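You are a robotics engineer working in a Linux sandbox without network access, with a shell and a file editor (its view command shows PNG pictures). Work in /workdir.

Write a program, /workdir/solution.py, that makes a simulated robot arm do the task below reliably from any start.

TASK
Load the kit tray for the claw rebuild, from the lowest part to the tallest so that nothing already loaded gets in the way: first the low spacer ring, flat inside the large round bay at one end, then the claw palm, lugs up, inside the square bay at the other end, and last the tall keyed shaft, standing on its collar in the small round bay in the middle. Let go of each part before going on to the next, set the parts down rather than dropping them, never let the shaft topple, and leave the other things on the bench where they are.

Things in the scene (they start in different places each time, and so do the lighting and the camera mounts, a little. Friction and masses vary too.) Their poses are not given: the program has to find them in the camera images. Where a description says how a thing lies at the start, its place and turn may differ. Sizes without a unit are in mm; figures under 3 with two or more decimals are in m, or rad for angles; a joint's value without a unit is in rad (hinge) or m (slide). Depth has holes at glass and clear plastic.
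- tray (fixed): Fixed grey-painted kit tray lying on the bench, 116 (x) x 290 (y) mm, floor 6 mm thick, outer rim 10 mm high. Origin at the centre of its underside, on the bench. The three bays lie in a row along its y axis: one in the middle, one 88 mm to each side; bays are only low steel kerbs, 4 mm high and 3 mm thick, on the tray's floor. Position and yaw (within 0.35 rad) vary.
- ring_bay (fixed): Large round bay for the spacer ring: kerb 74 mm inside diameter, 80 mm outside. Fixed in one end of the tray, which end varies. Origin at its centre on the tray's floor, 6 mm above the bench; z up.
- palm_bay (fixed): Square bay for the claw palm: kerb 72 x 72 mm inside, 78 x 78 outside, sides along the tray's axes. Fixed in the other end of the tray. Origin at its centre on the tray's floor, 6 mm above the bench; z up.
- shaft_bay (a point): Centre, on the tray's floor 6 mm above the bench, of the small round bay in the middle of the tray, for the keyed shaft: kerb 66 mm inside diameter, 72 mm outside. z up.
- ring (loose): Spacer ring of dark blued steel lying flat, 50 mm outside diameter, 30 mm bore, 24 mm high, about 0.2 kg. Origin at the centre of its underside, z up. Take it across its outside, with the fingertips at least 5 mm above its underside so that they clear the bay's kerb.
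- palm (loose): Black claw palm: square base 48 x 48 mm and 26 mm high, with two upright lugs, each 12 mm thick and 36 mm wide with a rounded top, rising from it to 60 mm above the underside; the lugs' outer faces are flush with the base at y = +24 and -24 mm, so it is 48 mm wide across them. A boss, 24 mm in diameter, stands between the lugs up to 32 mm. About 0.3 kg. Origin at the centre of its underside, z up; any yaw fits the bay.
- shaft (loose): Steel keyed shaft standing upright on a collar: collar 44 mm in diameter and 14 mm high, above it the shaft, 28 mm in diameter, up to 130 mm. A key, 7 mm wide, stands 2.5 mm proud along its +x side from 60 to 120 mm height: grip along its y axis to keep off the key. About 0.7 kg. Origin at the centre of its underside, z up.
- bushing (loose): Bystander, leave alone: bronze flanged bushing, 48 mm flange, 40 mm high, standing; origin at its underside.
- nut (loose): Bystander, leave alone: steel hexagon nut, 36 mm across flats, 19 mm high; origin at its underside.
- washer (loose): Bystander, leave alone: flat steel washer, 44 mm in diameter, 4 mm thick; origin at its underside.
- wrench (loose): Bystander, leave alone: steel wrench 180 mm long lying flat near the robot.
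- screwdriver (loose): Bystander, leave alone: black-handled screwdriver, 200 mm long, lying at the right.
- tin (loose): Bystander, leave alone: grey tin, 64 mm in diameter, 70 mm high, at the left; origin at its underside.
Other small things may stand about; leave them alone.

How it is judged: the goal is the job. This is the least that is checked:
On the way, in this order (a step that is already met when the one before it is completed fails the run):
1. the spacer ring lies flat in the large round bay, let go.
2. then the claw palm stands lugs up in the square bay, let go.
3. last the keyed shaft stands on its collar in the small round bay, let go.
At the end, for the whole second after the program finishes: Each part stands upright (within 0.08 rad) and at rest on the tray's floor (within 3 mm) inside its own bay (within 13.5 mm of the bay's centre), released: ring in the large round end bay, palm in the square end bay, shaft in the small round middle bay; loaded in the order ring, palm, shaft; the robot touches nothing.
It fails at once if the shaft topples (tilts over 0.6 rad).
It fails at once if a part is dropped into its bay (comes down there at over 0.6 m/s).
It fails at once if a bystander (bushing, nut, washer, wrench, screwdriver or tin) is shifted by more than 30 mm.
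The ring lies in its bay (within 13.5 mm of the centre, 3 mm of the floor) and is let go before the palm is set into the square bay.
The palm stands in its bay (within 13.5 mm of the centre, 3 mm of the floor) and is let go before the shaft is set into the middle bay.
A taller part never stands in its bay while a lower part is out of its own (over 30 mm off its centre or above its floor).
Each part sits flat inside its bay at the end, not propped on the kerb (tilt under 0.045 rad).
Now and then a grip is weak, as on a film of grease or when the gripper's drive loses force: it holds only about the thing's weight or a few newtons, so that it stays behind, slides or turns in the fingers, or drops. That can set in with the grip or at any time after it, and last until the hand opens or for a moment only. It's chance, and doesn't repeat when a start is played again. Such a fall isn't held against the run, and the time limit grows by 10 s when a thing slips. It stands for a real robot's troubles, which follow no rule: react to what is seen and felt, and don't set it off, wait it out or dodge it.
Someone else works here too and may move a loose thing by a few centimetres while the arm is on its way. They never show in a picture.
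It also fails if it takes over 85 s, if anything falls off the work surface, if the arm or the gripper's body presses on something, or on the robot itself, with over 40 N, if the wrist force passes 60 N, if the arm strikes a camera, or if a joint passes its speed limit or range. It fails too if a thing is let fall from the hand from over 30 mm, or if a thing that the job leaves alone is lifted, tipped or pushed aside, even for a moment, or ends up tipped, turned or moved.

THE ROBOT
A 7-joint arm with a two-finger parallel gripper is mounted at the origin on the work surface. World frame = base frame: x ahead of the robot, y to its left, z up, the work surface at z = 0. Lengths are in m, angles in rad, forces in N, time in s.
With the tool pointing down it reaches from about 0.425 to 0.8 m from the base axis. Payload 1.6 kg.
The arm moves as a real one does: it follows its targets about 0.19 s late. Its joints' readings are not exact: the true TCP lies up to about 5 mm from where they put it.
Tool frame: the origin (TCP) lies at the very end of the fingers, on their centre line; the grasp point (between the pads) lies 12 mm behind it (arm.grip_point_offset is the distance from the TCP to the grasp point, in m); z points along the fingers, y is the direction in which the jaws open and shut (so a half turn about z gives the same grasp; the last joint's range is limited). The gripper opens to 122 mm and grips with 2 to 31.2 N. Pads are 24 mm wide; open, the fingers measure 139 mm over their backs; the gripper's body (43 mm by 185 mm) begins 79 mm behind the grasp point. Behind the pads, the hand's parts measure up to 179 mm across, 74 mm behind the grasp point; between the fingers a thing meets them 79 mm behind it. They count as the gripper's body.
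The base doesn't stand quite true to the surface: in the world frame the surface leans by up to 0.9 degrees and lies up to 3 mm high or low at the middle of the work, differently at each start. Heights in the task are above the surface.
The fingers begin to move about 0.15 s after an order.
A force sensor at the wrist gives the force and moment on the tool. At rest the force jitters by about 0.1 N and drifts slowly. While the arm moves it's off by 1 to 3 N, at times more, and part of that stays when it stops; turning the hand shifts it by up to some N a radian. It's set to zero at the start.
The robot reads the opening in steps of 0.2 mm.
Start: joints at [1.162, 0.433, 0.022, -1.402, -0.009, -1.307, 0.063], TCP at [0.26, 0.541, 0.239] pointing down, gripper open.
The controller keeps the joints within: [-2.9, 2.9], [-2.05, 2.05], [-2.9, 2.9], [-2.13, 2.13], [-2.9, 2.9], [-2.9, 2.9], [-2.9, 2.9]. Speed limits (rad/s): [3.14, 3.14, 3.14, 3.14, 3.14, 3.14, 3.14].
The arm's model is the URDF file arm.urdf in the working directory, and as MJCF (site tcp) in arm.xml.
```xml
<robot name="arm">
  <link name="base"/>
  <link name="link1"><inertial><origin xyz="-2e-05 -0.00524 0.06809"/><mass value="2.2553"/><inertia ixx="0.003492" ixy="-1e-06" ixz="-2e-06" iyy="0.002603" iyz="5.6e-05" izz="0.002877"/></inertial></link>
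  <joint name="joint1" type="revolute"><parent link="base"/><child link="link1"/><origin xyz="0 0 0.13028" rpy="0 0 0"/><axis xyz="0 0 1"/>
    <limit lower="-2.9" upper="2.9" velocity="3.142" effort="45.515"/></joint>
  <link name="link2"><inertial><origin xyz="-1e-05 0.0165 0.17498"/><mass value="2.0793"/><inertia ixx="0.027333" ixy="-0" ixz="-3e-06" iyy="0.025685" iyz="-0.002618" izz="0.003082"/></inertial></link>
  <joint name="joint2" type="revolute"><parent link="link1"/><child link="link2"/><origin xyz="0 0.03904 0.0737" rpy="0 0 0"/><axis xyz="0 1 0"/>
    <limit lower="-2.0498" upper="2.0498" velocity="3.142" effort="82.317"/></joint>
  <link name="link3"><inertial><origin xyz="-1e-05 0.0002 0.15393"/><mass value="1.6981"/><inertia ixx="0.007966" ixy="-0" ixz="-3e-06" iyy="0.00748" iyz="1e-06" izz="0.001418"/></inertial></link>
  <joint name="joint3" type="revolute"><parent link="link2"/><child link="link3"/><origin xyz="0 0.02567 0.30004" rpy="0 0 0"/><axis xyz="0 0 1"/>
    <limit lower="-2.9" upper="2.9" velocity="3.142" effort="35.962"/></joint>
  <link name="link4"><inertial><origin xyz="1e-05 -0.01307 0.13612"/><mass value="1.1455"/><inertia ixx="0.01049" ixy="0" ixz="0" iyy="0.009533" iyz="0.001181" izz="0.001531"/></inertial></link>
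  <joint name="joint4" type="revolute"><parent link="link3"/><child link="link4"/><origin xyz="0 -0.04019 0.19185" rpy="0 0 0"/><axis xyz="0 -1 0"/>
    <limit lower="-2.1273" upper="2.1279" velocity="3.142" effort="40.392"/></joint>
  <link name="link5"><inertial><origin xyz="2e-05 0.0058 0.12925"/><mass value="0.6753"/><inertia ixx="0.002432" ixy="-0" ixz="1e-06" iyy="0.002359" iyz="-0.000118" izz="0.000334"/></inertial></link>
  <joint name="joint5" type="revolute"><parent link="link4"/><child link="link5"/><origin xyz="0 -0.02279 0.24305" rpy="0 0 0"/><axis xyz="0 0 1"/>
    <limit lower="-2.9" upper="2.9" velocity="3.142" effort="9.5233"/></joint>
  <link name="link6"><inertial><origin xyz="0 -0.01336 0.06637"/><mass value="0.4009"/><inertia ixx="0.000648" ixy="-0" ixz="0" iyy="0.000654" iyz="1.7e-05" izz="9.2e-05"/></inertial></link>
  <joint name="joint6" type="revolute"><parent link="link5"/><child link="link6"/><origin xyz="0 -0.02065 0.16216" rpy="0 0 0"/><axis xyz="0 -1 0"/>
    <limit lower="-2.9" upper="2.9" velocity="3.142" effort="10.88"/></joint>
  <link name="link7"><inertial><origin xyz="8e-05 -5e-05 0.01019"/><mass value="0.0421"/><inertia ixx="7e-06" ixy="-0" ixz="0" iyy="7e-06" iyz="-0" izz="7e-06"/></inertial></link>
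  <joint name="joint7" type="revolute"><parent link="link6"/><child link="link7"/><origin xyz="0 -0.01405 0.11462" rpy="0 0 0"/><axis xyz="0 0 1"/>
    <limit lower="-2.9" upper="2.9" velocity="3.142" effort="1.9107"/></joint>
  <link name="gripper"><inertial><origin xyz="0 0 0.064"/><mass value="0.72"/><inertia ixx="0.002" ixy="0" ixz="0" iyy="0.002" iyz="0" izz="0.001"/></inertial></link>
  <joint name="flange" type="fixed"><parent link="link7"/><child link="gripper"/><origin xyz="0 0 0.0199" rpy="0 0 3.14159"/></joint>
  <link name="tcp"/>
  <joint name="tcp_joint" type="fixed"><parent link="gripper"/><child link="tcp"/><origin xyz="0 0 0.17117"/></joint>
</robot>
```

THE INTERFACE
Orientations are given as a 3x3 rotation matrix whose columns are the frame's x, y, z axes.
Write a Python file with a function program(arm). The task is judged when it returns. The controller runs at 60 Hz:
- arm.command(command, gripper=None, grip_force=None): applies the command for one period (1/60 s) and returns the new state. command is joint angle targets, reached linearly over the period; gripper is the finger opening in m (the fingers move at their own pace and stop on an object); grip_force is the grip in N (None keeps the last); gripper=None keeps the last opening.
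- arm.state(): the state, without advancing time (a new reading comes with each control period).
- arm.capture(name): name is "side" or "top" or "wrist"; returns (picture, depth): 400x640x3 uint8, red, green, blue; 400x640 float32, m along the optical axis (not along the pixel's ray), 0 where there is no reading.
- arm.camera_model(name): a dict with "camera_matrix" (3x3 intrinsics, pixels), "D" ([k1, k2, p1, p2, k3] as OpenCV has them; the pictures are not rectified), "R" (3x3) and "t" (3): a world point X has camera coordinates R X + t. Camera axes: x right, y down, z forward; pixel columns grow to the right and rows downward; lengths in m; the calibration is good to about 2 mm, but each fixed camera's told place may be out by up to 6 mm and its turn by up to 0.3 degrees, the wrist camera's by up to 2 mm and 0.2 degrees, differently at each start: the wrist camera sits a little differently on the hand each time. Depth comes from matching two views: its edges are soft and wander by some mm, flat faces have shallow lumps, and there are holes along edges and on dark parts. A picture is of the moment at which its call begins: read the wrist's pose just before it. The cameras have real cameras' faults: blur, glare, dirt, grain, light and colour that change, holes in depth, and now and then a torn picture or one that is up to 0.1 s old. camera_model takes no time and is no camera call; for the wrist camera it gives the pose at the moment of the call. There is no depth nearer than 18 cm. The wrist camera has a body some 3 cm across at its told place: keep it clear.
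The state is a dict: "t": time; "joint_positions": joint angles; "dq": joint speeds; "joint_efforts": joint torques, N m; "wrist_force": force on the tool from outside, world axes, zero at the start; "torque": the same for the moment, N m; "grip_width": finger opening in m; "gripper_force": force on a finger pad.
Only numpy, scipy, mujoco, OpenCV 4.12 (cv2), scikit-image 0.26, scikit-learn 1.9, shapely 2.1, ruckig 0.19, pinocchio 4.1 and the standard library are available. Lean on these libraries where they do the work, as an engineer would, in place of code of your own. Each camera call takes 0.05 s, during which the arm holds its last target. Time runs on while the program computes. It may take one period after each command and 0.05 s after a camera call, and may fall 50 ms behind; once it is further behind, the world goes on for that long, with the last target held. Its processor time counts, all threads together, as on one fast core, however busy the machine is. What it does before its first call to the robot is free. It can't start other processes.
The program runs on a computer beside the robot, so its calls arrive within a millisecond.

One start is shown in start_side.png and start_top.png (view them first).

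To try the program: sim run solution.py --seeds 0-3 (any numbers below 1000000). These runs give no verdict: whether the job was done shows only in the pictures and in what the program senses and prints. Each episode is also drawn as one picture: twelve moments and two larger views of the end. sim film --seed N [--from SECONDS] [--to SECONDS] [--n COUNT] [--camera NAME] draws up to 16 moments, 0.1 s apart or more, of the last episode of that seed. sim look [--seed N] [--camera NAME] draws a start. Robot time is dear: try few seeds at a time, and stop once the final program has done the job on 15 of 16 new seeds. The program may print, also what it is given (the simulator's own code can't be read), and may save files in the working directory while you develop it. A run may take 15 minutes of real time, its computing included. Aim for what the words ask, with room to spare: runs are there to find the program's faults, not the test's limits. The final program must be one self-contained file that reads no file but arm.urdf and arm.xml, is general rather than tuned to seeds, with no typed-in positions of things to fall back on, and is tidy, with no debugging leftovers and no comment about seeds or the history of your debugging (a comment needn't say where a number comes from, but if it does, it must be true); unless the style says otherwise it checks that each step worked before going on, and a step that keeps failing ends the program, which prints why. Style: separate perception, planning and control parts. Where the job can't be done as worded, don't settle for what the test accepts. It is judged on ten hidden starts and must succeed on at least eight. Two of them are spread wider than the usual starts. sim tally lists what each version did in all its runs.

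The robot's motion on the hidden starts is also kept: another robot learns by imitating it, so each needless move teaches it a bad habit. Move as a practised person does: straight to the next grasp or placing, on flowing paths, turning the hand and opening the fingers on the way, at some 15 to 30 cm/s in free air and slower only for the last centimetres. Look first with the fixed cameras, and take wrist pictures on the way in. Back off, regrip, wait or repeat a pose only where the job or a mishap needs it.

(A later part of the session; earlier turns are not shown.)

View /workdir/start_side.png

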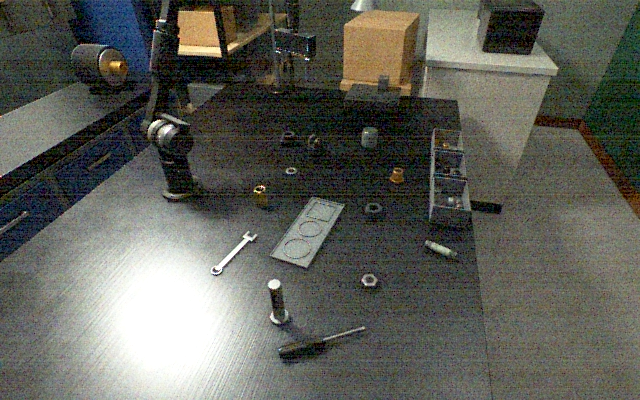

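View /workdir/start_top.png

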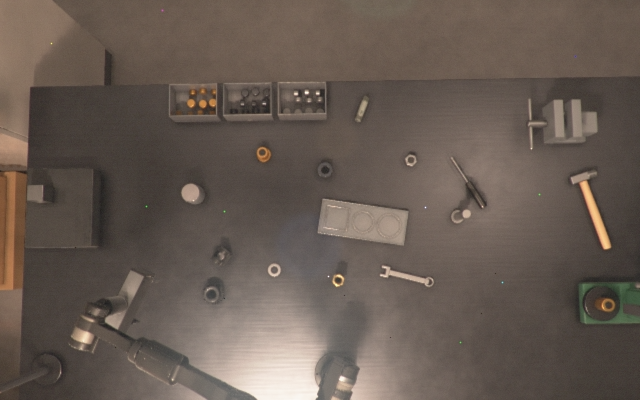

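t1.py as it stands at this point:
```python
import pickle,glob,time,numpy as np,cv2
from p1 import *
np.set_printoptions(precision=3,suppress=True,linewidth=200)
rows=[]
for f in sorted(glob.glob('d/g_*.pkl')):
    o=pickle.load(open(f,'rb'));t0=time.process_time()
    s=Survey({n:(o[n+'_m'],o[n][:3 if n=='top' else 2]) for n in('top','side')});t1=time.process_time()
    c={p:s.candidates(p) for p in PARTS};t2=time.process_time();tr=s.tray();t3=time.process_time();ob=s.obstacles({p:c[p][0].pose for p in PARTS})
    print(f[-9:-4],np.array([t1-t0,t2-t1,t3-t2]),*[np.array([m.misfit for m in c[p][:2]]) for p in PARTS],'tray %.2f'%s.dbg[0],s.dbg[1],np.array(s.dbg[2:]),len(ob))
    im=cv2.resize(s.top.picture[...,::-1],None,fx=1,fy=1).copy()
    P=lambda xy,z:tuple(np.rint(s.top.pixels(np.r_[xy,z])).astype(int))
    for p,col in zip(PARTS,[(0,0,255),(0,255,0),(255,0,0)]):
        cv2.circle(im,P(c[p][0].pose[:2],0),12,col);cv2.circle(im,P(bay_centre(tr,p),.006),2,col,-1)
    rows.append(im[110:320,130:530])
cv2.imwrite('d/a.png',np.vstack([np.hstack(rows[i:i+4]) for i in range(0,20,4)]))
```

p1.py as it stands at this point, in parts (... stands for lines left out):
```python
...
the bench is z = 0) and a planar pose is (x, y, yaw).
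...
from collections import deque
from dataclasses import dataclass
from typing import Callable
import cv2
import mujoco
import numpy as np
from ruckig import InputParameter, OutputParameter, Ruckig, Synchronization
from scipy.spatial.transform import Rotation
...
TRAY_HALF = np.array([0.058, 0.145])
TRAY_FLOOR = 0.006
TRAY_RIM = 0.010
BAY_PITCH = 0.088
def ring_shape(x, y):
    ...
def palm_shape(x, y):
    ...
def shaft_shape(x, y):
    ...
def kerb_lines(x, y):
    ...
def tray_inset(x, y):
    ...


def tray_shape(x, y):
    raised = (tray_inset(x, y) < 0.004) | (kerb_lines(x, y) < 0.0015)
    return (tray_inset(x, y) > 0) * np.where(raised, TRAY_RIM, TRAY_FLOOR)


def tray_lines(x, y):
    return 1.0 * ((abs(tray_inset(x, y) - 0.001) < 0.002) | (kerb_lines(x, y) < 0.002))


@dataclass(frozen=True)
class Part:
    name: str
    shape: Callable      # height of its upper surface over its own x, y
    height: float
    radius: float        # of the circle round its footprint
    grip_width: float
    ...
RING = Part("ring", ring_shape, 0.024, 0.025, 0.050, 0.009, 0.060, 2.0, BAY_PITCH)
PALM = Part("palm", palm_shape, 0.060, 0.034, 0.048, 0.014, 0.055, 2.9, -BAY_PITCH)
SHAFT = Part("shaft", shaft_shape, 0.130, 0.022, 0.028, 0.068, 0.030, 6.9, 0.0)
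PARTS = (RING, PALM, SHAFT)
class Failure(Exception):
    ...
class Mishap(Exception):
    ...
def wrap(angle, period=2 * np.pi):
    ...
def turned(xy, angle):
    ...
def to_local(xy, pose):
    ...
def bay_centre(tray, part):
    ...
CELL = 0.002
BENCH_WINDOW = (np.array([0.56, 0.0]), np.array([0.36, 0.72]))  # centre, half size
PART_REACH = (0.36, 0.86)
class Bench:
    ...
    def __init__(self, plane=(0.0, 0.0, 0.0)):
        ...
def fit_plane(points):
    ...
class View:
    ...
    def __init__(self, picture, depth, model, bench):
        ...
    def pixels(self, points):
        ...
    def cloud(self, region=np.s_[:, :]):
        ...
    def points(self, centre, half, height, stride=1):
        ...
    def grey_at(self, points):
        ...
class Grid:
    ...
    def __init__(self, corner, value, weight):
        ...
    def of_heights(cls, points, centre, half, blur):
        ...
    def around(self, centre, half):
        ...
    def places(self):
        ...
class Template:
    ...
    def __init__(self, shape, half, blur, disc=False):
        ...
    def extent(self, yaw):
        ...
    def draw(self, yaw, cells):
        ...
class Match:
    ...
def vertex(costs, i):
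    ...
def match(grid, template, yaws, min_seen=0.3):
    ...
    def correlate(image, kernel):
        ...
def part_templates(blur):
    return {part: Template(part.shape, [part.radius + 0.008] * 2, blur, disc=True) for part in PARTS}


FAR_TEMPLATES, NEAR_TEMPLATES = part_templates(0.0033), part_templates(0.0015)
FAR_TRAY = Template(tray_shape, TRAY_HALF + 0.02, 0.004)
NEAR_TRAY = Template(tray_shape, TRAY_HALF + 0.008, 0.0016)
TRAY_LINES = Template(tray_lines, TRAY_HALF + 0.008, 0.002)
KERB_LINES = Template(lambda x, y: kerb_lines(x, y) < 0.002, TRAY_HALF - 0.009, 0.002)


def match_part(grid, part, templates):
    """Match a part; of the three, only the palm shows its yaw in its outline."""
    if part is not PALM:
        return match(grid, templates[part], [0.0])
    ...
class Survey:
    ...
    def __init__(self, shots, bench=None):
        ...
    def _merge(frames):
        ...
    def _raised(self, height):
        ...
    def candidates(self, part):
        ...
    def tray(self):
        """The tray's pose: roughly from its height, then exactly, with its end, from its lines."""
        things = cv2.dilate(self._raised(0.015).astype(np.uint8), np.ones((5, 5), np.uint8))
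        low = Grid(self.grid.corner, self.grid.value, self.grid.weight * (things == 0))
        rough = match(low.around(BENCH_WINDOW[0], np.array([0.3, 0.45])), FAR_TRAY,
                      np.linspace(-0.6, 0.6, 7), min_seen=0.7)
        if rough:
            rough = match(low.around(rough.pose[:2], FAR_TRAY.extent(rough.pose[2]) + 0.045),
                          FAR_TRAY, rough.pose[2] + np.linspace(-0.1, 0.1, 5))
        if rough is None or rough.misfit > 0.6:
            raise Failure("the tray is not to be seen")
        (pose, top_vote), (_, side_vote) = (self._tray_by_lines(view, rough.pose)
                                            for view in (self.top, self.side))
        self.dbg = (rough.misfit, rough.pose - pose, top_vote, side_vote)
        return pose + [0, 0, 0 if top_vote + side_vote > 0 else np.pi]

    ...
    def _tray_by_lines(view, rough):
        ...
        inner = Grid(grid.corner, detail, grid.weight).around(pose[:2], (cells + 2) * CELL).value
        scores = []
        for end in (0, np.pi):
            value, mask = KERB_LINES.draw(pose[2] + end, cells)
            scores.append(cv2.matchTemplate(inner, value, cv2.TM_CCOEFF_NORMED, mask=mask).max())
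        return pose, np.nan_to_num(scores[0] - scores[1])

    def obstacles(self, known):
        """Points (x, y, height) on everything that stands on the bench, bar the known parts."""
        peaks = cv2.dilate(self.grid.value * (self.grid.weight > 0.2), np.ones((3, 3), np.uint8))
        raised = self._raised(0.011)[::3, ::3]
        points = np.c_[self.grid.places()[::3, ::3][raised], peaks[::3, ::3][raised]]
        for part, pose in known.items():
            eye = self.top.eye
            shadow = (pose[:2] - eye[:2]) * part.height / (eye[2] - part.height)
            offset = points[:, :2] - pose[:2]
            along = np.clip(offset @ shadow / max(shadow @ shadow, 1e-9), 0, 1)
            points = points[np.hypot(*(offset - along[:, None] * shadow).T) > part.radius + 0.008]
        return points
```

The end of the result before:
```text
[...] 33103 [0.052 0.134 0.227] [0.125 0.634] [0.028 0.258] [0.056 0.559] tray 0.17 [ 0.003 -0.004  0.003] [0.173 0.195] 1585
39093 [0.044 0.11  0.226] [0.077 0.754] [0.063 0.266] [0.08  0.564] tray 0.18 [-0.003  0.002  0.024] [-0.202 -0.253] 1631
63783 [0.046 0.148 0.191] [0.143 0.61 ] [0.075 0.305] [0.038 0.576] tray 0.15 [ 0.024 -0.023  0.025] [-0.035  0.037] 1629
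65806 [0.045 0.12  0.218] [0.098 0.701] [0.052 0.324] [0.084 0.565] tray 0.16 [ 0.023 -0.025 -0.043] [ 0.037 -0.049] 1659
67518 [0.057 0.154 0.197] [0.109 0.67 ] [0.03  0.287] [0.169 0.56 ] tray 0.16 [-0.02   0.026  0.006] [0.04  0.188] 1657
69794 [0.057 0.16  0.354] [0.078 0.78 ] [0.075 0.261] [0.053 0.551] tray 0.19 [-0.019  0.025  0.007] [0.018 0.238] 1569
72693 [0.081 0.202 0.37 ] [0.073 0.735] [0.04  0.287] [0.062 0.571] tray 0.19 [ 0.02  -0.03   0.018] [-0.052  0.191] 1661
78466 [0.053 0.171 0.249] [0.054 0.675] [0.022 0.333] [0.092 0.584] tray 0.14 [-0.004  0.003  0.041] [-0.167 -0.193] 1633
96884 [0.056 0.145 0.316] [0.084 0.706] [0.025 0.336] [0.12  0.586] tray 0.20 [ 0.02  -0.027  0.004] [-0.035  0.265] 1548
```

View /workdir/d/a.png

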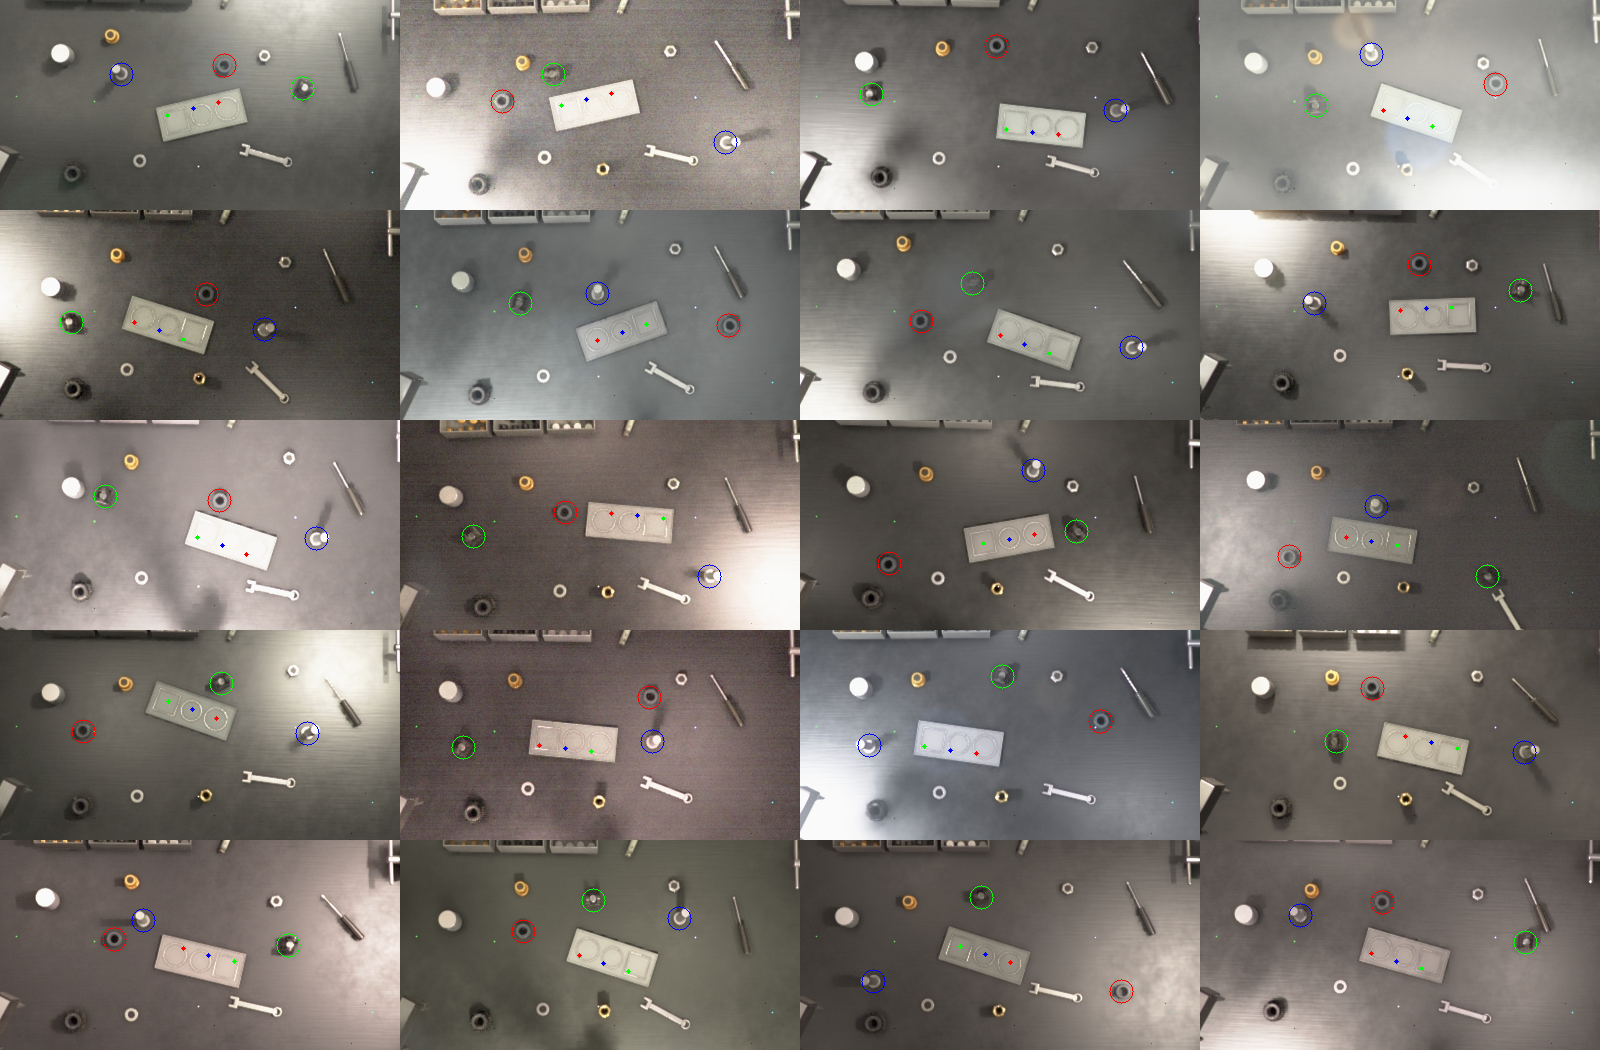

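```bash
cd /workdir; python3 - <<'E'
s=open('p1.py').read()
a=s.index('        (pose, top_vote)');b=s.index('    def obstacles')
s=s[:a]+'''        vote = sum(self._end_vote(view, rough.pose) for view in (self.top, self.side))
        self.dbg = (rough.misfit, 0, *[self._end_vote(view, rough.pose) for view in (self.top, self.side)])
        return rough.pose + [0, 0, 0 if vote > 0 else np.pi]

    @staticmethod
    def _end_vote(view, pose):
        """How much better the kerbs in the picture fit this pose than with the ends swapped."""
        cells = np.ceil(KERB_LINES.extent(pose[2]) / CELL).astype(int) + 2
        shape = tuple(2 * (cells + 10) + 1)
        places = Grid(pose[:2] - (cells + 10) * CELL, np.zeros(shape), None).places()
        grey = view.grey_at(np.dstack([places, np.full(shape, TRAY_RIM - 0.001)]))
        detail = abs(cv2.GaussianBlur(grey, (0, 0), 0.7) - cv2.GaussianBlur(grey, (0, 0), 2.5))
        detail = cv2.GaussianBlur(np.minimum(detail, np.percentile(detail, 90)), (0, 0), 1.0)

        def score(yaw):
            value, mask = KERB_LINES.draw(yaw, cells)
            return np.nan_to_num(cv2.matchTemplate(detail, value, cv2.TM_CCOEFF_NORMED, mask=mask),
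                                 posinf=0).max()

        as_is, swapped = (max(score(pose[2] + end + turn) for turn in (-0.03, 0, 0.03))
                          for end in (0, np.pi))
        return as_is - swapped

'''+s[b:]
a=s.index('def tray_lines');b=s.index('@dataclass(frozen');s=s[:a]+s[b:]
s=s.replace("TRAY_LINES = Template(tray_lines, TRAY_HALF + 0.008, 0.002)\n","")
s=s.replace("roughly from its height, then exactly, with its end, from its lines.","its place from its height, its ends from the kerbs in the pictures.")
s=s.replace("np.array([0.3, 0.45])","np.array([0.27, 0.4])").replace("np.linspace(-0.6, 0.6, 7)","np.linspace(-0.5, 0.5, 5)").replace("np.linspace(-0.1, 0.1, 5))\n        if rough is None or","np.linspace(-0.18, 0.18, 7))\n        if rough is None or")
open('p1.py','w').write(s)
E
OMP_NUM_THREADS=1 python3 t1.py | cut -c1-28,68-
```

View /workdir/d/a.png

```text
00189 [0.222 0.143 0.266] [0 tray 0.21 0 [-0.168 -0.196] 1656
04525 [0.05  0.131 0.297] [0 tray 0.22 0 [-0.126 -0.176] 1552
06306 [0.088 0.151 0.305] [0 tray 0.20 0 [-0.181 -0.177] 1638
08297 [0.073 0.142 0.262] [0 tray 0.22 0 [-0.179 -0.135] 1711
49529 [0.051 0.108 0.28 ] [0 tray 0.13 0 [0.186 0.162] 1614
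49716 [0.049 0.106 0.262] [0 tray 0.14 0 [0.117 0.23 ] 1632
50070 [0.046 0.109 0.262] [0 tray 0.13 0 [0.058 0.119] 1568
50184 [0.044 0.125 0.216] [0 tray 0.20 0 [0.201 0.175] 1585
20711 [0.042 0.101 0.261] [0 tray 0.16 0 [-0.05  -0.173] 1589
27199 [0.043 0.125 0.333] [0 tray 0.16 0 [0.191 0.225] 1622
31963 [0.057 0.108 0.252] [0 tray 0.14 0 [-0.224 -0.182] 1571
33103 [0.042 0.121 0.249] [0 tray 0.17 0 [0.14  0.181] 1585
39093 [0.044 0.109 0.268] [0 tray 0.18 0 [-0.15  -0.207] 1631
63783 [0.044 0.126 0.239] [0 tray 0.16 0 [-0.18  -0.182] 1629
65806 [0.048 0.121 0.257] [0 tray 0.16 0 [-0.16  -0.178] 1659
67518 [0.044 0.146 0.246] [0 tray 0.16 0 [0.159 0.171] 1657
69794 [0.045 0.122 0.283] [0 tray 0.19 0 [0.147 0.208] 1569
72693 [0.057 0.138 0.296] [0 tray 0.19 0 [0.159 0.208] 1661
78466 [0.043 0.14  0.303] [0 tray 0.15 0 [-0.127 -0.171] 1633
96884 [0.053 0.123 0.262] [0 tray 0.21 0 [0.113 0.21 ] 1548
```

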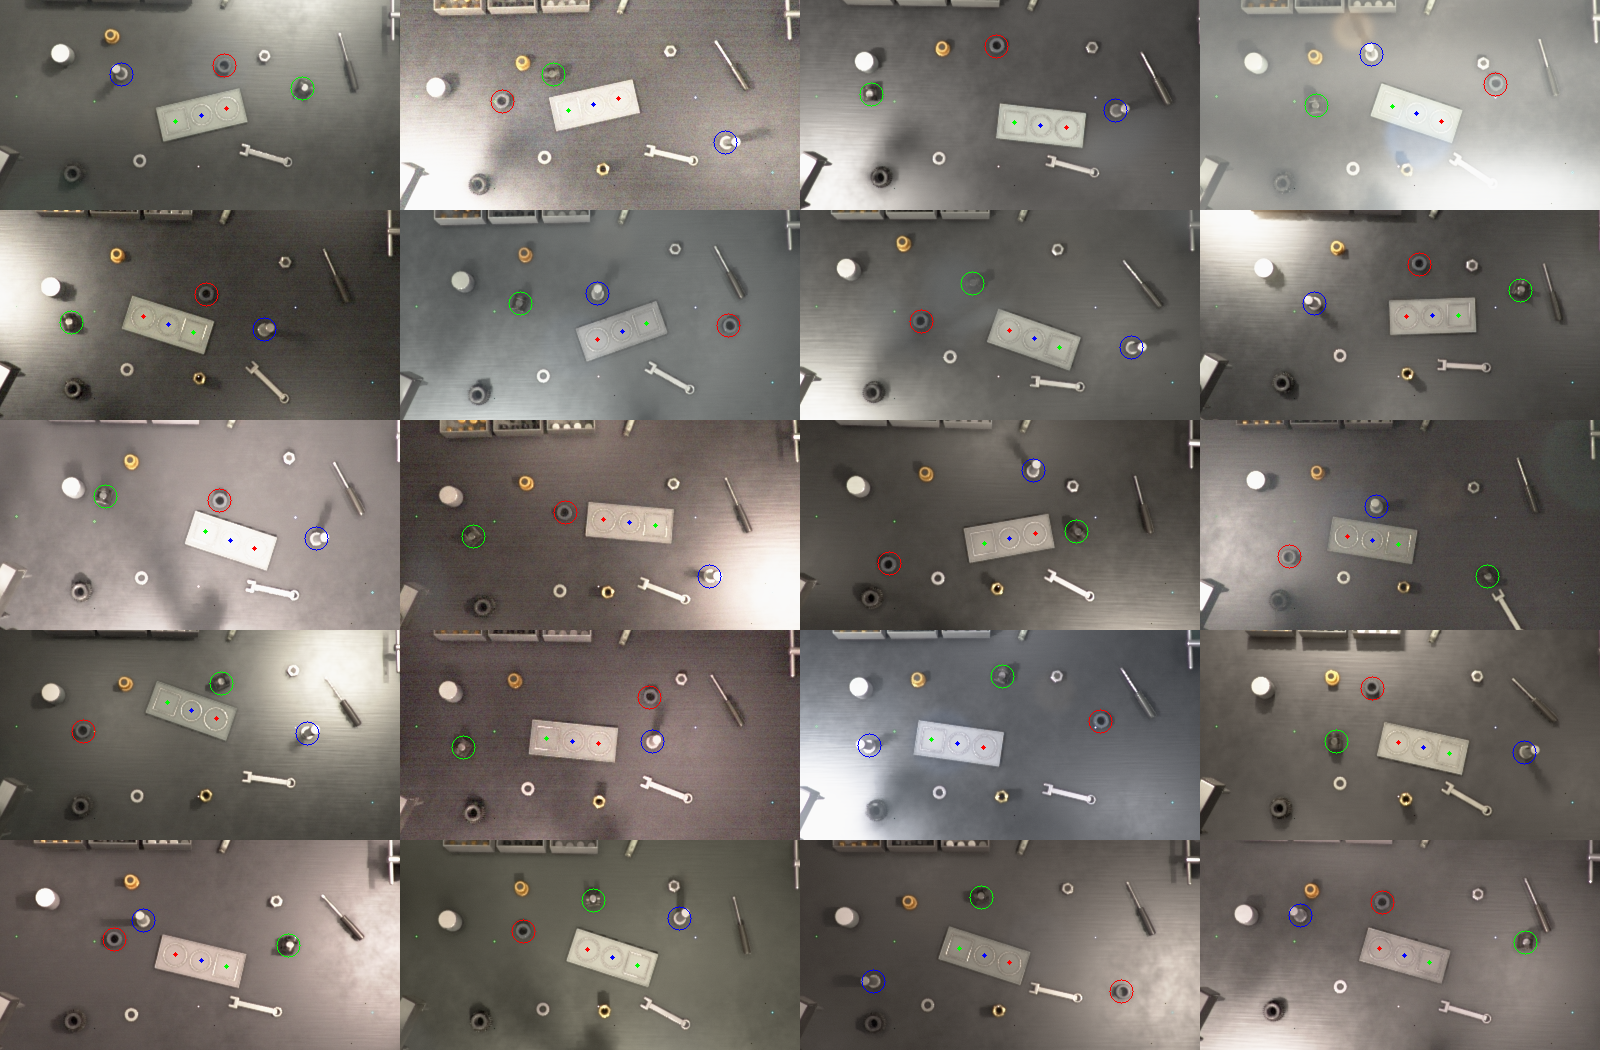

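View /workdir/pics/film_5_0.png

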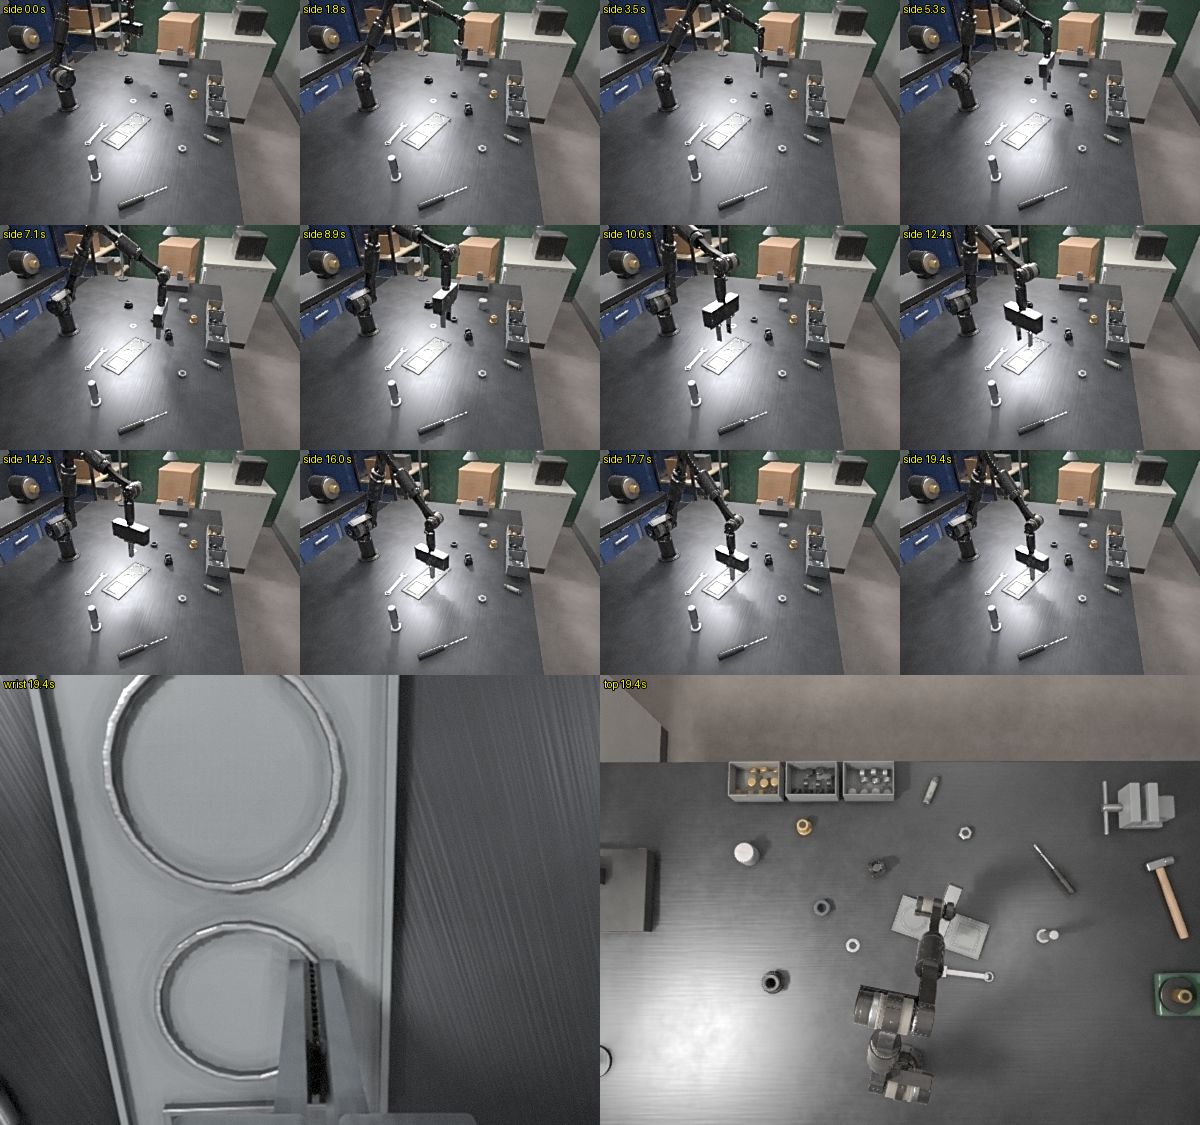

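```bash
cd /workdir; sed -i '/self.dbg/d' p1.py; cat > p2.py <<'E'


class CloseView:
    """A wrist picture, with heights taken from the bench as it shows in that same picture."""

    def __init__(self, view, tray):
        self.view, self.tray = view, tray
        region = np.s_[::6, ::6]
        points = view.cloud(region)[view.depth[region] > 0]
        bare = (abs(points[:, 2]) < 0.035) & (tray_inset(*to_local(points[:, :2], tray).T) < -0.02)
        self.plane = fit_plane(points[bare]) if bare.sum() > 150 else None

    def bench_level(self, xy):
        return xy @ self.plane[:2] + self.plane[2]

    def _points(self, centre, half, height, stride=2):
        points = self.view.points(centre, half, height + 0.04, stride)
        points[:, 2] -= self.bench_level(points[:, :2])
        return points[(points[:, 2] > -0.01) & (points[:, 2] < height)]

    def part(self, part, near, reach):
        """The pose of the part, if it stands upright within reach of the given place."""
        if self.plane is None:
            return None
        half = np.full(2, reach + part.radius + 0.01)
        points = self._points(near, half, part.height + 0.03)
        points[:, 2] -= TRAY_FLOOR * (tray_inset(*to_local(points[:, :2], self.tray).T) > 0)
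        found = match_part(Grid.of_heights(points, near, half, 0.0012), part, NEAR_TEMPLATES)
        return found.pose if found and found.misfit < 0.22 else None

    def tray_pose(self, reach):
        """The tray's pose, if enough of it shows."""
        if self.plane is None:
            return None
        half = NEAR_TRAY.extent(self.tray[2]) + reach + 0.012
        points = self._points(self.tray[:2], half, TRAY_RIM + 0.003)
        grid = Grid.of_heights(points, self.tray[:2], half, 0.0012)
        found = match(grid, NEAR_TRAY, self.tray[2] + np.linspace(-0.06, 0.06, 5), min_seen=0.15)
        return found.pose if found and found.misfit < 0.05 else None

    def key_direction(self, shaft):
        return None


# ======================================================================================
# Planning
# ======================================================================================

FINGER_GAP = 0.015    # between each open finger and the part
SIDE_MARGIN = 0.022
OVER_MARGIN = 0.018
MAX_TWIST = 2.3       # of the hand's yaw from the arm's own direction


def hand_boxes(opening, held=None):
    """The hand as rows of (centre x, half x, half y, underside), from the TCP, z up."""
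    boxes = [(0, 0.014, opening / 2 + 0.010, 0),  # fingers
             (0, 0.025, 0.095, 0.080),            # body
             (0.06, 0.045, 0.030, 0.125)]         # camera
    if held:
        boxes.append((0, held.radius, held.radius, -held.grip_height))
    return np.array(boxes)


class Planner:
    """Chooses hand turns and travel heights that keep clear of what stands on the bench."""

    def __init__(self, obstacles):
        self.obstacles = obstacles
        self.standing = {}  # part: (place, height of its underside)

    def _points(self, low, high, ignore):
        ring = turned([1.0, 0.0], 0) * 0 + np.array([[np.cos(a), np.sin(a)] for a in np.arange(12) * np.pi / 6])
        points = [self.obstacles]
        points += [np.c_[place + part.radius * ring, np.full(len(ring), base + part.height)]
                   for part, (place, base) in self.standing.items() if part is not ignore]
        points = np.vstack(points)
        return points[((points[:, :2] > low - 0.14) & (points[:, :2] < high + 0.14)).all(1)]

    @staticmethod
    def _gaps(points, poses, boxes):
        """Level distance from each box at each pose to each point: [box, pose, point]."""
        dx, dy = (points[:, k] - poses[:, k, None] for k in (0, 1))
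        c, s = np.cos(poses[:, 2:]), np.sin(poses[:, 2:])
        x, y = c * dx + s * dy, abs(c * dy - s * dx)
        return np.array([np.maximum(abs(x - mid) - half_x, y - half_y) for mid, half_x, half_y, _ in boxes])

    def heights(self, start, goal, boxes, ignore):
        """TCP heights needed to set off from start, and to pass over all of the way to goal."""
        share = np.linspace(0, 1, 20)[:, None]
        poses = start + share * (goal - start)
        points = self._points(poses[:, :2].min(0), poses[:, :2].max(0), ignore)
        tops = np.where(self._gaps(points, poses, boxes) < SIDE_MARGIN, points[:, 2], 0)
        needed = (tops.max(2, initial=TRAY_RIM) - boxes[:, 3:]).max(0) + OVER_MARGIN
        climb = 0.6 * share[:, 0] * np.hypot(*(goal - start)[:2])
        return (needed - climb).max() - OVER_MARGIN / 2, needed.max()

    def best_yaw(self, place, z, yaws, costs, boxes, ignore):
        """Of the given yaws, the cheapest once tight spots and the wrist's range are counted in."""
        points = self._points(place, place, ignore)
        gaps = self._gaps(points, np.c_[np.tile(place, (len(yaws), 1)), yaws], boxes)
        in_the_way = points[:, 2] > z + boxes[:, 3, None, None] - 0.012
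        room = np.where(in_the_way, gaps, 1).min(axis=(0, 2), initial=1)
        twist = abs(yaws - np.arctan2(place[1], place[0]))
        costs = (costs + 30 * np.maximum(0.04 - room, 0) + 400 * np.maximum(0.012 - room, 0)
                 + np.maximum(twist - 1.4, 0) + 100 * (twist > MAX_TWIST))
        return yaws[costs.argmin()]

    def grasp_yaw(self, part, pose, yaw_known, present):
        """The hand's yaw for taking the part: the jaws close along the part's y axis."""
        if yaw_known:
            play = np.array([0.0] if part is PALM else [-0.4, -0.2, 0, 0.2, 0.4])
            square = present + wrap(pose[2] - present, np.pi) + np.pi * np.arange(-1, 2)
            yaws = (square[:, None] + play).ravel()
            costs = abs(yaws - present) + 1.5 * np.tile(abs(play), 3)
        else:
            yaws = present + np.linspace(-1.6, 1.6, 33)
            costs = 0.6 * abs(yaws - present)
        boxes = hand_boxes(part.grip_width + 2 * FINGER_GAP)
        return self.best_yaw(pose[:2], part.grip_height, yaws, costs, boxes, part)

    def place_yaw(self, part, tray, present):
        """The hand's yaw for setting the part down; the palm goes in square to its bay."""
        if part is PALM:
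            yaws = present + wrap(tray[2] - present, np.pi / 2) + np.pi / 2 * np.arange(-1, 2)
        else:
            yaws = present + np.linspace(-1.6, 1.6, 33)
        boxes = hand_boxes(part.grip_width + FINGER_GAP)
        return self.best_yaw(bay_centre(tray, part), TRAY_FLOOR + part.grip_height, yaws,
                             abs(yaws - present), boxes, part)


# ======================================================================================
# Control
# ======================================================================================

PERIOD = 1 / 60
GRIP_FORCE = 31.0
TRAVEL_SPEED = 0.27
CLIMB_SPEED = 0.2


class Kinematics:
    """The arm's model, with the third joint held still."""

    MOVING = [0, 1, 3, 4, 5, 6]

    def __init__(self):
        self.model = mujoco.MjModel.from_xml_path("arm.xml")
        self.data = mujoco.MjData(self.model)

    def forward(self, joints):
        self.data.qpos[:] = joints
        mujoco.mj_kinematics(self.model, self.data)
        mujoco.mj_comPos(self.model, self.data)
        jacobian = np.zeros((6, 7))
        mujoco.mj_jacSite(self.model, self.data, jacobian[:3], jacobian[3:], 0)
        return self.data.site_xpos[0].copy(), self.data.site_xmat[0].reshape(3, 3).copy(), jacobian

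    def inverse(self, joints, position, axes):
        joints = joints.copy()
        for _ in range(3):
            at, facing, jacobian = self.forward(joints)
            error = np.r_[position - at, cv2.Rodrigues(axes @ facing.T)[0].ravel()]
            jacobian = jacobian[:, self.MOVING]
            joints[self.MOVING] += jacobian.T @ np.linalg.solve(jacobian @ jacobian.T + 1e-5 * np.eye(6), error)
            joints = np.clip(joints, *(0.998 * self.model.jnt_range.T))
        return joints

    @staticmethod
    def within_reach(position):
        """The position, moved outwards if the elbow cannot fold far enough for it."""
        nearest = np.sqrt(max(0.445 ** 2 - (position[2] + 0.102) ** 2, 0.04))
        return position * np.r_[[max(1, nearest / np.hypot(*position[:2]))] * 2, 1]


class Profile:
    """Jerk-limited motion towards a target that may change at any time."""

    def __init__(self, position, acceleration, jerk):
        n = len(position)
        self.generator, self.input, self.output = Ruckig(n, PERIOD), InputParameter(n), OutputParameter(n)
        self.input.synchronization = Synchronization.Phase
        self.input.max_velocity = [0.1] * n
        self.input.max_acceleration, self.input.max_jerk = acceleration, jerk
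        self.reset(position)

    @property
    def position(self):
        return np.array(self.input.current_position)

    def reset(self, position):
        self.input.current_position = self.input.target_position = list(position)
        self.input.current_velocity = self.input.current_acceleration = [0.0] * len(position)
        self.time_left = 0.0

    def aim(self, target, speed):
        self.input.target_position, self.input.max_velocity = list(target), list(speed)

    def advance(self):
        self.generator.update(self.input, self.output)
        self.output.pass_to_input(self.input)
        self.time_left = max(self.output.trajectory.duration - self.output.time, 0.0)


class Hand:
    """Moves the downward-pointing hand: one profile across the bench, one for its height."""

    def __init__(self, arm, kinematics, bench):
        self.arm, self.kinematics, self.bench = arm, kinematics, bench
        self.forces = deque(maxlen=18)
        self._read(arm.state())
        self.joints = self.state["joint_positions"].copy()
        self.opening = self.state["grip_width"]
        self.clock = self.time
        self.across = Profile(self.pose, [0.7, 0.7, 4.0], [4.0, 4.0, 24.0])
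        self.lift = Profile([self.z], [0.9], [7.0])
        self.heading = self.pose.copy()
        self.tilt = Rotation.from_matrix(self.facing @ self._downwards(self.pose[2]).T).as_rotvec()

    @staticmethod
    def _downwards(yaw):
        c, s = np.cos(yaw), np.sin(yaw)
        return np.array([[c, s, 0], [s, -c, 0], [0, 0, -1]])

    def _read(self, state):
        self.state, self.time = state, state["t"]
        position, axes, jacobian = self.kinematics.forward(state["joint_positions"])
        position = (position - self.bench.origin) @ self.bench.axes
        self.facing = self.bench.axes.T @ axes
        azimuth = np.arctan2(position[1], position[0])
        yaw = azimuth + wrap(np.arctan2(self.facing[1, 0], self.facing[0, 0]) - azimuth)
        self.pose, self.z = np.r_[position[:2], yaw], position[2]
        velocity = jacobian @ state["dq"]
        self.drift = np.hypot(*velocity[:2]) + 0.05 * abs(velocity[5])
        self.forces.append(state["wrist_force"])

    @property
    def push(self):
        """The force on the hand that has built up in the last moments."""
        forces = np.array(self.forces)
        return forces[-2:].mean(0) - forces[:10].mean(0)

    def head_for(self, pose):
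        if not np.array_equal(pose, self.heading):
            self.heading = pose.copy()
            way = abs(pose[:2] - self.across.position[:2])
            speed = TRAVEL_SPEED * (way.max() / np.hypot(*way) if way.max() > 0.01 else 1)
            self.across.aim(pose, [speed, speed, 1.5])

    def head_for_height(self, z, speed=CLIMB_SPEED):
        self.lift.aim([z], [speed])

    def brake(self):
        """Stop across the bench in the shortest smooth way."""
        velocity = np.array(self.across.input.current_velocity)
        self.head_for(self.across.position + 0.27 * velocity)

    def hold_height(self):
        """Stop going down at once, where the hand really is."""
        self.lift.reset([self.z])

    def step(self, lead=0):
        """One control period. The profiles also make up for time spent on pictures."""
        due = self.arm.state()["t"] + (1 + lead) * PERIOD
        for _ in range(min(round((due - self.clock) / PERIOD), 5)):
            self.across.advance()
            self.lift.advance()
        self.clock = max(self.clock, due)
        x, y, yaw = self.across.position
        position = self.bench.origin + self.bench.axes @ [x, y, self.lift.position[0]]
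        self.tilt *= 0.95
        axes = self.bench.axes @ cv2.Rodrigues(self.tilt)[0] @ self._downwards(yaw)
        self.joints = self.kinematics.inverse(self.joints, self.kinematics.within_reach(position), axes)
        self._read(self.arm.command(self.joints, gripper=self.opening, grip_force=GRIP_FORCE))

    def run_until(self, done, timeout):
        end = self.time + timeout
        while self.time < end:
            self.step()
            if done():
                return True
        return False

    def look(self):
        """A wrist picture. The target held meanwhile is the one for the middle of that time."""
        self.step(lead=1)
        model = self.arm.camera_model("wrist")
        return View(*self.arm.capture("wrist"), model, self.bench)


# ======================================================================================
# The task
# ======================================================================================

LOOK_INTERVAL = 0.25
LOOK_RANGE = 0.14
STEADY = 0.05       # drift at which a late picture is still good to 5 mm
LINED_UP = 0.007
GLIDE_SPEED = 0.11
ATTEMPTS = 4


@dataclass
class Goal:
    """Where the hand is going. Heights are of the TCP above the bench."""
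    pose: np.ndarray
    z: float            # at the end
    gate: float         # kept until the place is confirmed and the hand lined up with it
    hover: float        # on the way there
    lowest_look: float
    creep: float        # speed for the last millimetres
    confirmed: bool = False


def survey(arm, bench=None):
    shots = {name: (arm.camera_model(name), [arm.capture(name) for _ in range(count)])
             for name, count in (("top", 3), ("side", 1))}
    return Survey(shots, bench)


class Task:
    def __init__(self, arm, kinematics):
        self.arm = arm
        scene = survey(arm)
        self.tray = scene.tray()
        self.poses = {}
        for part in PARTS:
            found = scene.candidates(part)
            if not found:
                raise Failure(f"the {part.name} is not to be seen")
            self.poses[part] = found[0].pose
        self.planner = Planner(scene.obstacles(self.poses))
        self.planner.standing = {part: (pose[:2], 0.0) for part, pose in self.poses.items()}
        self.hand = Hand(arm, kinematics, scene.bench)
        self.levels = deque([0.0], maxlen=5)
        self.held = None

    @property
    def level(self):
        """How high the bench lies, by the arm's own readings, in the last few wrist pictures."""
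        return float(np.median(self.levels))

    def look(self):
        close = CloseView(self.hand.look(), self.tray)
        if close.plane is not None:
            self.levels.append(close.bench_level(self.hand.pose[:2]))
        return close

    def run(self):
        for part in PARTS:
            self.load(part)
        self.hand.run_until(lambda: self.hand.lift.time_left == 0, 2.0)

    def load(self, part):
        for _ in range(ATTEMPTS):
            try:
                self.pick(part)
                self.place(part)
                self.check_placed(part)
                print(f"{self.hand.time:.1f} s: the {part.name} is in its bay")
                return
            except Mishap as mishap:
                print(f"{self.hand.time:.1f} s: {part.name}: {mishap}")
                self.recover(part)
        raise Failure(f"the {part.name} could not be loaded in {ATTEMPTS} attempts")

    def recover(self, part):
        self.hand.brake()
        self.hand.run_until(lambda: False, 1.0)
        self.look()
        raise Failure("stop")

    def approach(self, part, goal, observe):
        """Fly to the goal and down to its height, looking on the way. True if something was touched."""
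        hand, last_look, waited = self.hand, -np.inf, 0.0
        boxes = hand_boxes(part.grip_width + (0 if self.held else 2 * FINGER_GAP), self.held)
        while True:
            at, z = hand.across.position, hand.lift.position[0] - self.level
            miss = np.hypot(*(goal.pose - at)[:2]) + 0.03 * abs(goal.pose[2] - at[2])
            take_off, cruise = self.planner.heights(at, goal.pose, boxes, part)
            if not self.held:
                take_off = max(take_off, goal.gate - 0.015 - 0.6 * miss)
            if z >= take_off or miss < LINED_UP:
                hand.head_for(goal.pose)

            descending = goal.confirmed and miss < LINED_UP
            if descending:
                speed = np.clip(3.5 * (z - goal.z), goal.creep, 0.14)
                hand.head_for_height(self.level + goal.z, speed)
            else:
                under_way = np.array_equal(hand.heading, goal.pose) and hand.across.time_left + miss > 0
                glide = goal.gate + GLIDE_SPEED * (hand.across.time_left if under_way else miss / 0.1)
                hand.head_for_height(self.level + max(cruise, min(glide, goal.hover)))

            height = hand.z - self.level
            if (np.hypot(*(goal.pose - hand.pose)[:2]) < LOOK_RANGE and height > goal.lowest_look
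                    and hand.time - last_look >= LOOK_INTERVAL):
                last_look = hand.time
                observe(self.look())
                if miss < LINED_UP and not goal.confirmed:
                    waited += LOOK_INTERVAL
                    if waited > 1.2:
                        raise Mishap("not seen where it was expected")
            hand.step()

            if self.held:
                self.check_grip(part)
            if descending and hand.push[2] > (3.5 if z < goal.z + 0.02 else 6.0):
                hand.hold_height()
                return True
            if descending and abs(z - goal.z) < 0.0005:
                return False

    def pick(self, part):
        hand, planner = self.hand, self.planner
        pose, base = self.poses[part], planner.standing[part][1]
        top = base + part.height
        yaw_known = part is PALM
        swing = np.arctan2(pose[1], pose[0]) - np.arctan2(hand.pose[1], hand.pose[0])
        yaw = planner.grasp_yaw(part, pose, yaw_known, hand.across.position[2] + swing)
        goal = Goal(np.r_[pose[:2], yaw], z=base + part.grip_height, gate=top + 0.03,
                    hover=max(top + 0.075, hand.z - self.level), lowest_look=top + 0.02, creep=0.04)

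        def observe(close):
            nonlocal yaw_known
            seen = close.part(part, goal.pose[:2], 0.055)
            if seen is None:
                goal.confirmed = goal.confirmed and hand.z - self.level < goal.gate + 0.01
                return
            shift = np.hypot(*(seen - goal.pose)[:2])
            if part is SHAFT:
                key = close.key_direction(seen)
                seen[2] = self.poses[part][2] if key is None else key
                yaw_known = yaw_known or key is not None
            yaw = goal.pose[2]
            if part is not RING or shift > 0.015:
                yaw = planner.grasp_yaw(part, seen, yaw_known, yaw)
            self.poses[part], planner.standing[part] = seen, (seen[:2], base)
            goal.pose = np.r_[seen[:2], yaw]
            goal.confirmed = hand.drift < STEADY or shift < 0.003

        hand.opening = part.grip_width + 2 * FINGER_GAP
        if self.approach(part, goal, observe):
            raise Mishap("the fingers met something on the way down")
        hand.opening = 0.0
        hand.run_until(lambda: hand.state["gripper_force"] > 0.8 * GRIP_FORCE, 1.0)
        if abs(hand.state["grip_width"] - part.grip_width) > 0.004:
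            raise Mishap(f"the grip is {1000 * hand.state['grip_width']:.1f} mm wide")
        self.held = part

    def check_grip(self, part):
        if self.hand.state["grip_width"] < part.grip_width - 0.005:
            raise Mishap("it slipped out of the fingers")

    def place(self, part):
        hand = self.hand
        bay = bay_centre(self.tray, part)
        swing = np.arctan2(bay[1], bay[0]) - np.arctan2(hand.pose[1], hand.pose[0])
        yaw = self.planner.place_yaw(part, self.tray, hand.across.position[2] + swing)
        carry = part.carry_height + part.grip_height
        goal = Goal(np.r_[bay, yaw], z=TRAY_FLOOR + part.grip_height - 0.005, gate=carry - 0.005,
                    hover=carry + 0.01, lowest_look=0.055, creep=0.022)

        def observe(close):
            if goal.confirmed and hand.z - self.level < goal.gate - 0.01:
                return
            seen = close.tray_pose(0.022)
            if seen is not None:
                self.tray = seen
                bay = bay_centre(seen, part)
                goal.confirmed = hand.drift < STEADY or np.hypot(*(bay - goal.pose[:2])) < 0.003
                goal.pose = np.r_[bay, goal.pose[2]]

        self.approach(part, goal, observe)
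        self.poses[part] = goal.pose
        self.planner.standing[part] = (goal.pose[:2], TRAY_FLOOR)
        self.release(part)

    def release(self, part):
        hand = self.hand
        self.held = None
        hand.opening = part.grip_width + FINGER_GAP
        hand.run_until(lambda: hand.state["grip_width"] > part.grip_width + 0.003, 1.0)

    def check_placed(self, part):
        """Lift the fingers clear and make sure, on the way up, that the part stands in its bay."""
        hand, top = self.hand, TRAY_FLOOR + part.height
        hand.head_for_height(self.level + top + 0.075)
        hand.run_until(lambda: hand.z - self.level > top + 0.025, 2.0)
        bay = bay_centre(self.tray, part)
        for _ in range(3):
            seen = self.look().part(part, bay, 0.03)
            if seen is not None:
                break
            hand.run_until(lambda: False, 0.15)
        else:
            raise Mishap("it does not stand in its bay")
        self.poses[part], self.planner.standing[part] = seen, (seen[:2], TRAY_FLOOR)
        if np.hypot(*(seen[:2] - bay)) > 0.008:
            raise Mishap("it stands off the middle of its bay")


def program(arm):
    kinematics = Kinematics()
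    try:
        Task(arm, kinematics).run()
    except Failure as failure:
        print(f"Stopped: {failure}")
E
cat > devtail.py <<'E'

import pickle as _pk, time as _tm
_L={'log':[],'pics':[],'ev':[],'fix':[]}
class _Proxy:
    def __init__(s,a): s.a=a
    def state(s): return s.a.state()
    def camera_model(s,n): return s.a.camera_model(n)
    def capture(s,n):
        st=s.a.state();m=s.a.camera_model(n);r=s.a.capture(n)
        _L['pics' if n=='wrist' else 'fix'].append((st,m,r[0],r[1],n));return r
    def command(s,q,gripper=None,grip_force=None):
        st=s.a.command(q,gripper=gripper,grip_force=grip_force);_L['log'].append((st,q.copy(),gripper));return st
def _ev(*a): _L['ev'].append((_P.state()['t'],len(_L['pics'])-1)+a)
def _wrapm(cls,name):
    f=getattr(cls,name)
    def g(self,*a,**k):
        global _last
        _last=None;t=_tm.process_time();r=f(self,*a,**k)
        _ev(name,getattr(a[0],'name','') if a else '',r.copy() if hasattr(r,'copy') else r,_last,_tm.process_time()-t,(self.tray.copy(),self.plane) if cls is CloseView else _T[0].level);return r
    setattr(cls,name,g)
_m=match
def match(*a,**k):
    global _last
    r=_m(*a,**k);_last=r and (float(r.misfit),float(r.seen));return r
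for _n in ('part','tray_pose','key_direction','slide'):
    if hasattr(CloseView,_n): _wrapm(CloseView,_n)
for _n in ('approach','pick','release','check_placed'): _wrapm(Task,_n)
_T=[];_r=Task.run
def _run(self):
    _T.append(self);_L['bench']=(self.hand.bench.axes,self.hand.bench.origin);_L['init']=({p.name:v.copy() for p,v in self.poses.items()},self.tray.copy());_r(self)
Task.run=_run
_prog=program
def program(arm):
    global _P
    _P=_Proxy(arm)
    try: _prog(_P)
    finally:
        tag='%05d'%(abs(arm.camera_model('top')['t'][0])*1e8%1e5);print('TAG',tag)
        _pk.dump(_L,open('d/r_%s.pkl'%tag,'wb'))
E
cat > run.sh <<'E'
cat p1.py p2.py > solution.py; cat solution.py devtail.py > dev.py; sim run dev.py --seeds $1 | tee -a runs.txt
E
cat > ev.py <<'E'
import pickle,sys,numpy as np,cv2
import solution as S
np.set_printoptions(precision=1,suppress=True,linewidth=200)
K=S.Kinematics()
def load(tag):
    L=pickle.load(open(f'd/r_{tag}.pkl','rb'));b=S.Bench();b.axes,b.origin=L['bench'];L['b']=b;return L
def pos(L,q):
    p,R,_=K.forward(q);return np.r_[(p-L['b'].origin)@L['b'].axes*1e3,np.degrees(np.arctan2(R[1,0],R[0,0]))]
def view(L,i): st,m,im,d,_=L['pics'][i];return S.View(im,d,m,L['b'])
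def sheet(L,idx,fn,cols=3,top=.07):
    rows=[]
    for i in idx:
        v=view(L,i);z=v.cloud()[...,2];cc=cv2.applyColorMap(np.clip((z+.005)/top*255,0,255).astype(np.uint8),cv2.COLORMAP_TURBO);cc[v.depth==0]=0
        r=np.hstack([v.picture[:,100:560,::-1],cc[:,100:560]]);cv2.putText(r,'%d %.2f'%(i,L['pics'][i][0]['t']),(5,20),0,.7,(0,0,255),2);rows.append(r)
    while len(rows)%cols: rows.append(rows[0]*0)
    cv2.imwrite(fn,np.vstack([np.hstack(rows[i:i+cols]) for i in range(0,len(rows),cols)]))
if __name__=='__main__':
    L=load(sys.argv[1]);sc=[1e3,1e3,57.3]
    if len(sys.argv)==2:
        print({k:v*sc for k,v in L['init'][0].items()},L['init'][1]*sc)
        T=[l[0]['t'] for l in L['log']]
        for t,i,n,p,r,m,dt,x in L['ev']:
            st=L['log'][min(np.searchsorted(T,t),len(T)-1)][0]
            print('%.2f'%t,i,n,p,r*sc if isinstance(r,np.ndarray) and len(r)==3 else r,m and '%.3f %.2f'%m,'%dms'%(dt*1e3),'tcp',pos(L,st['joint_positions']),
              'lvl %.1f'%(1e3*x) if not isinstance(x,tuple) else '', 'w %.1f'%(st['grip_width']*1e3))
    else:
        a,b,k=float(sys.argv[2]),float(sys.argv[3]),int(sys.argv[4])
        for st,q,g in [l for l in L['log'] if a<=l[0]['t']<=b][::k]:
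            print('%.2f'%st['t'],pos(L,q),pos(L,st['joint_positions']),st['wrist_force'],st['torque']*100,'%.1f %.1f'%(st['grip_width']*1e3,st['gripper_force']))
E
bash run.sh 0-1
```

```text
seed 0: ran (22.76 s, 0.24 s of it while the program computed)
  peaks (forces smoothed over 0.04 s; joint_speed as a share of its limit): {'wrist_N': 7.9, 'joint_speed': 0.21}
  printed:
    7.4 s: the ring is in its bay
    14.0 s: the palm is in its bay
    21.2 s: the shaft is in its bay
    TAG 10128
seed 1: ran (25.96 s, 0.31 s of it while the program computed)
  peaks (forces smoothed over 0.04 s; joint_speed as a share of its limit): {'wrist_N': 6.47, 'joint_speed': 0.25}
  printed:
    10.5 s: the ring is in its bay
    18.3 s: the palm is in its bay
    24.3 s: the shaft is in its bay
    TAG 52763
seed 0 drawn, picture: /workdir/pics/film_23_0.png
seed 1 drawn, picture: /workdir/pics/film_23_1.png
2 run
```

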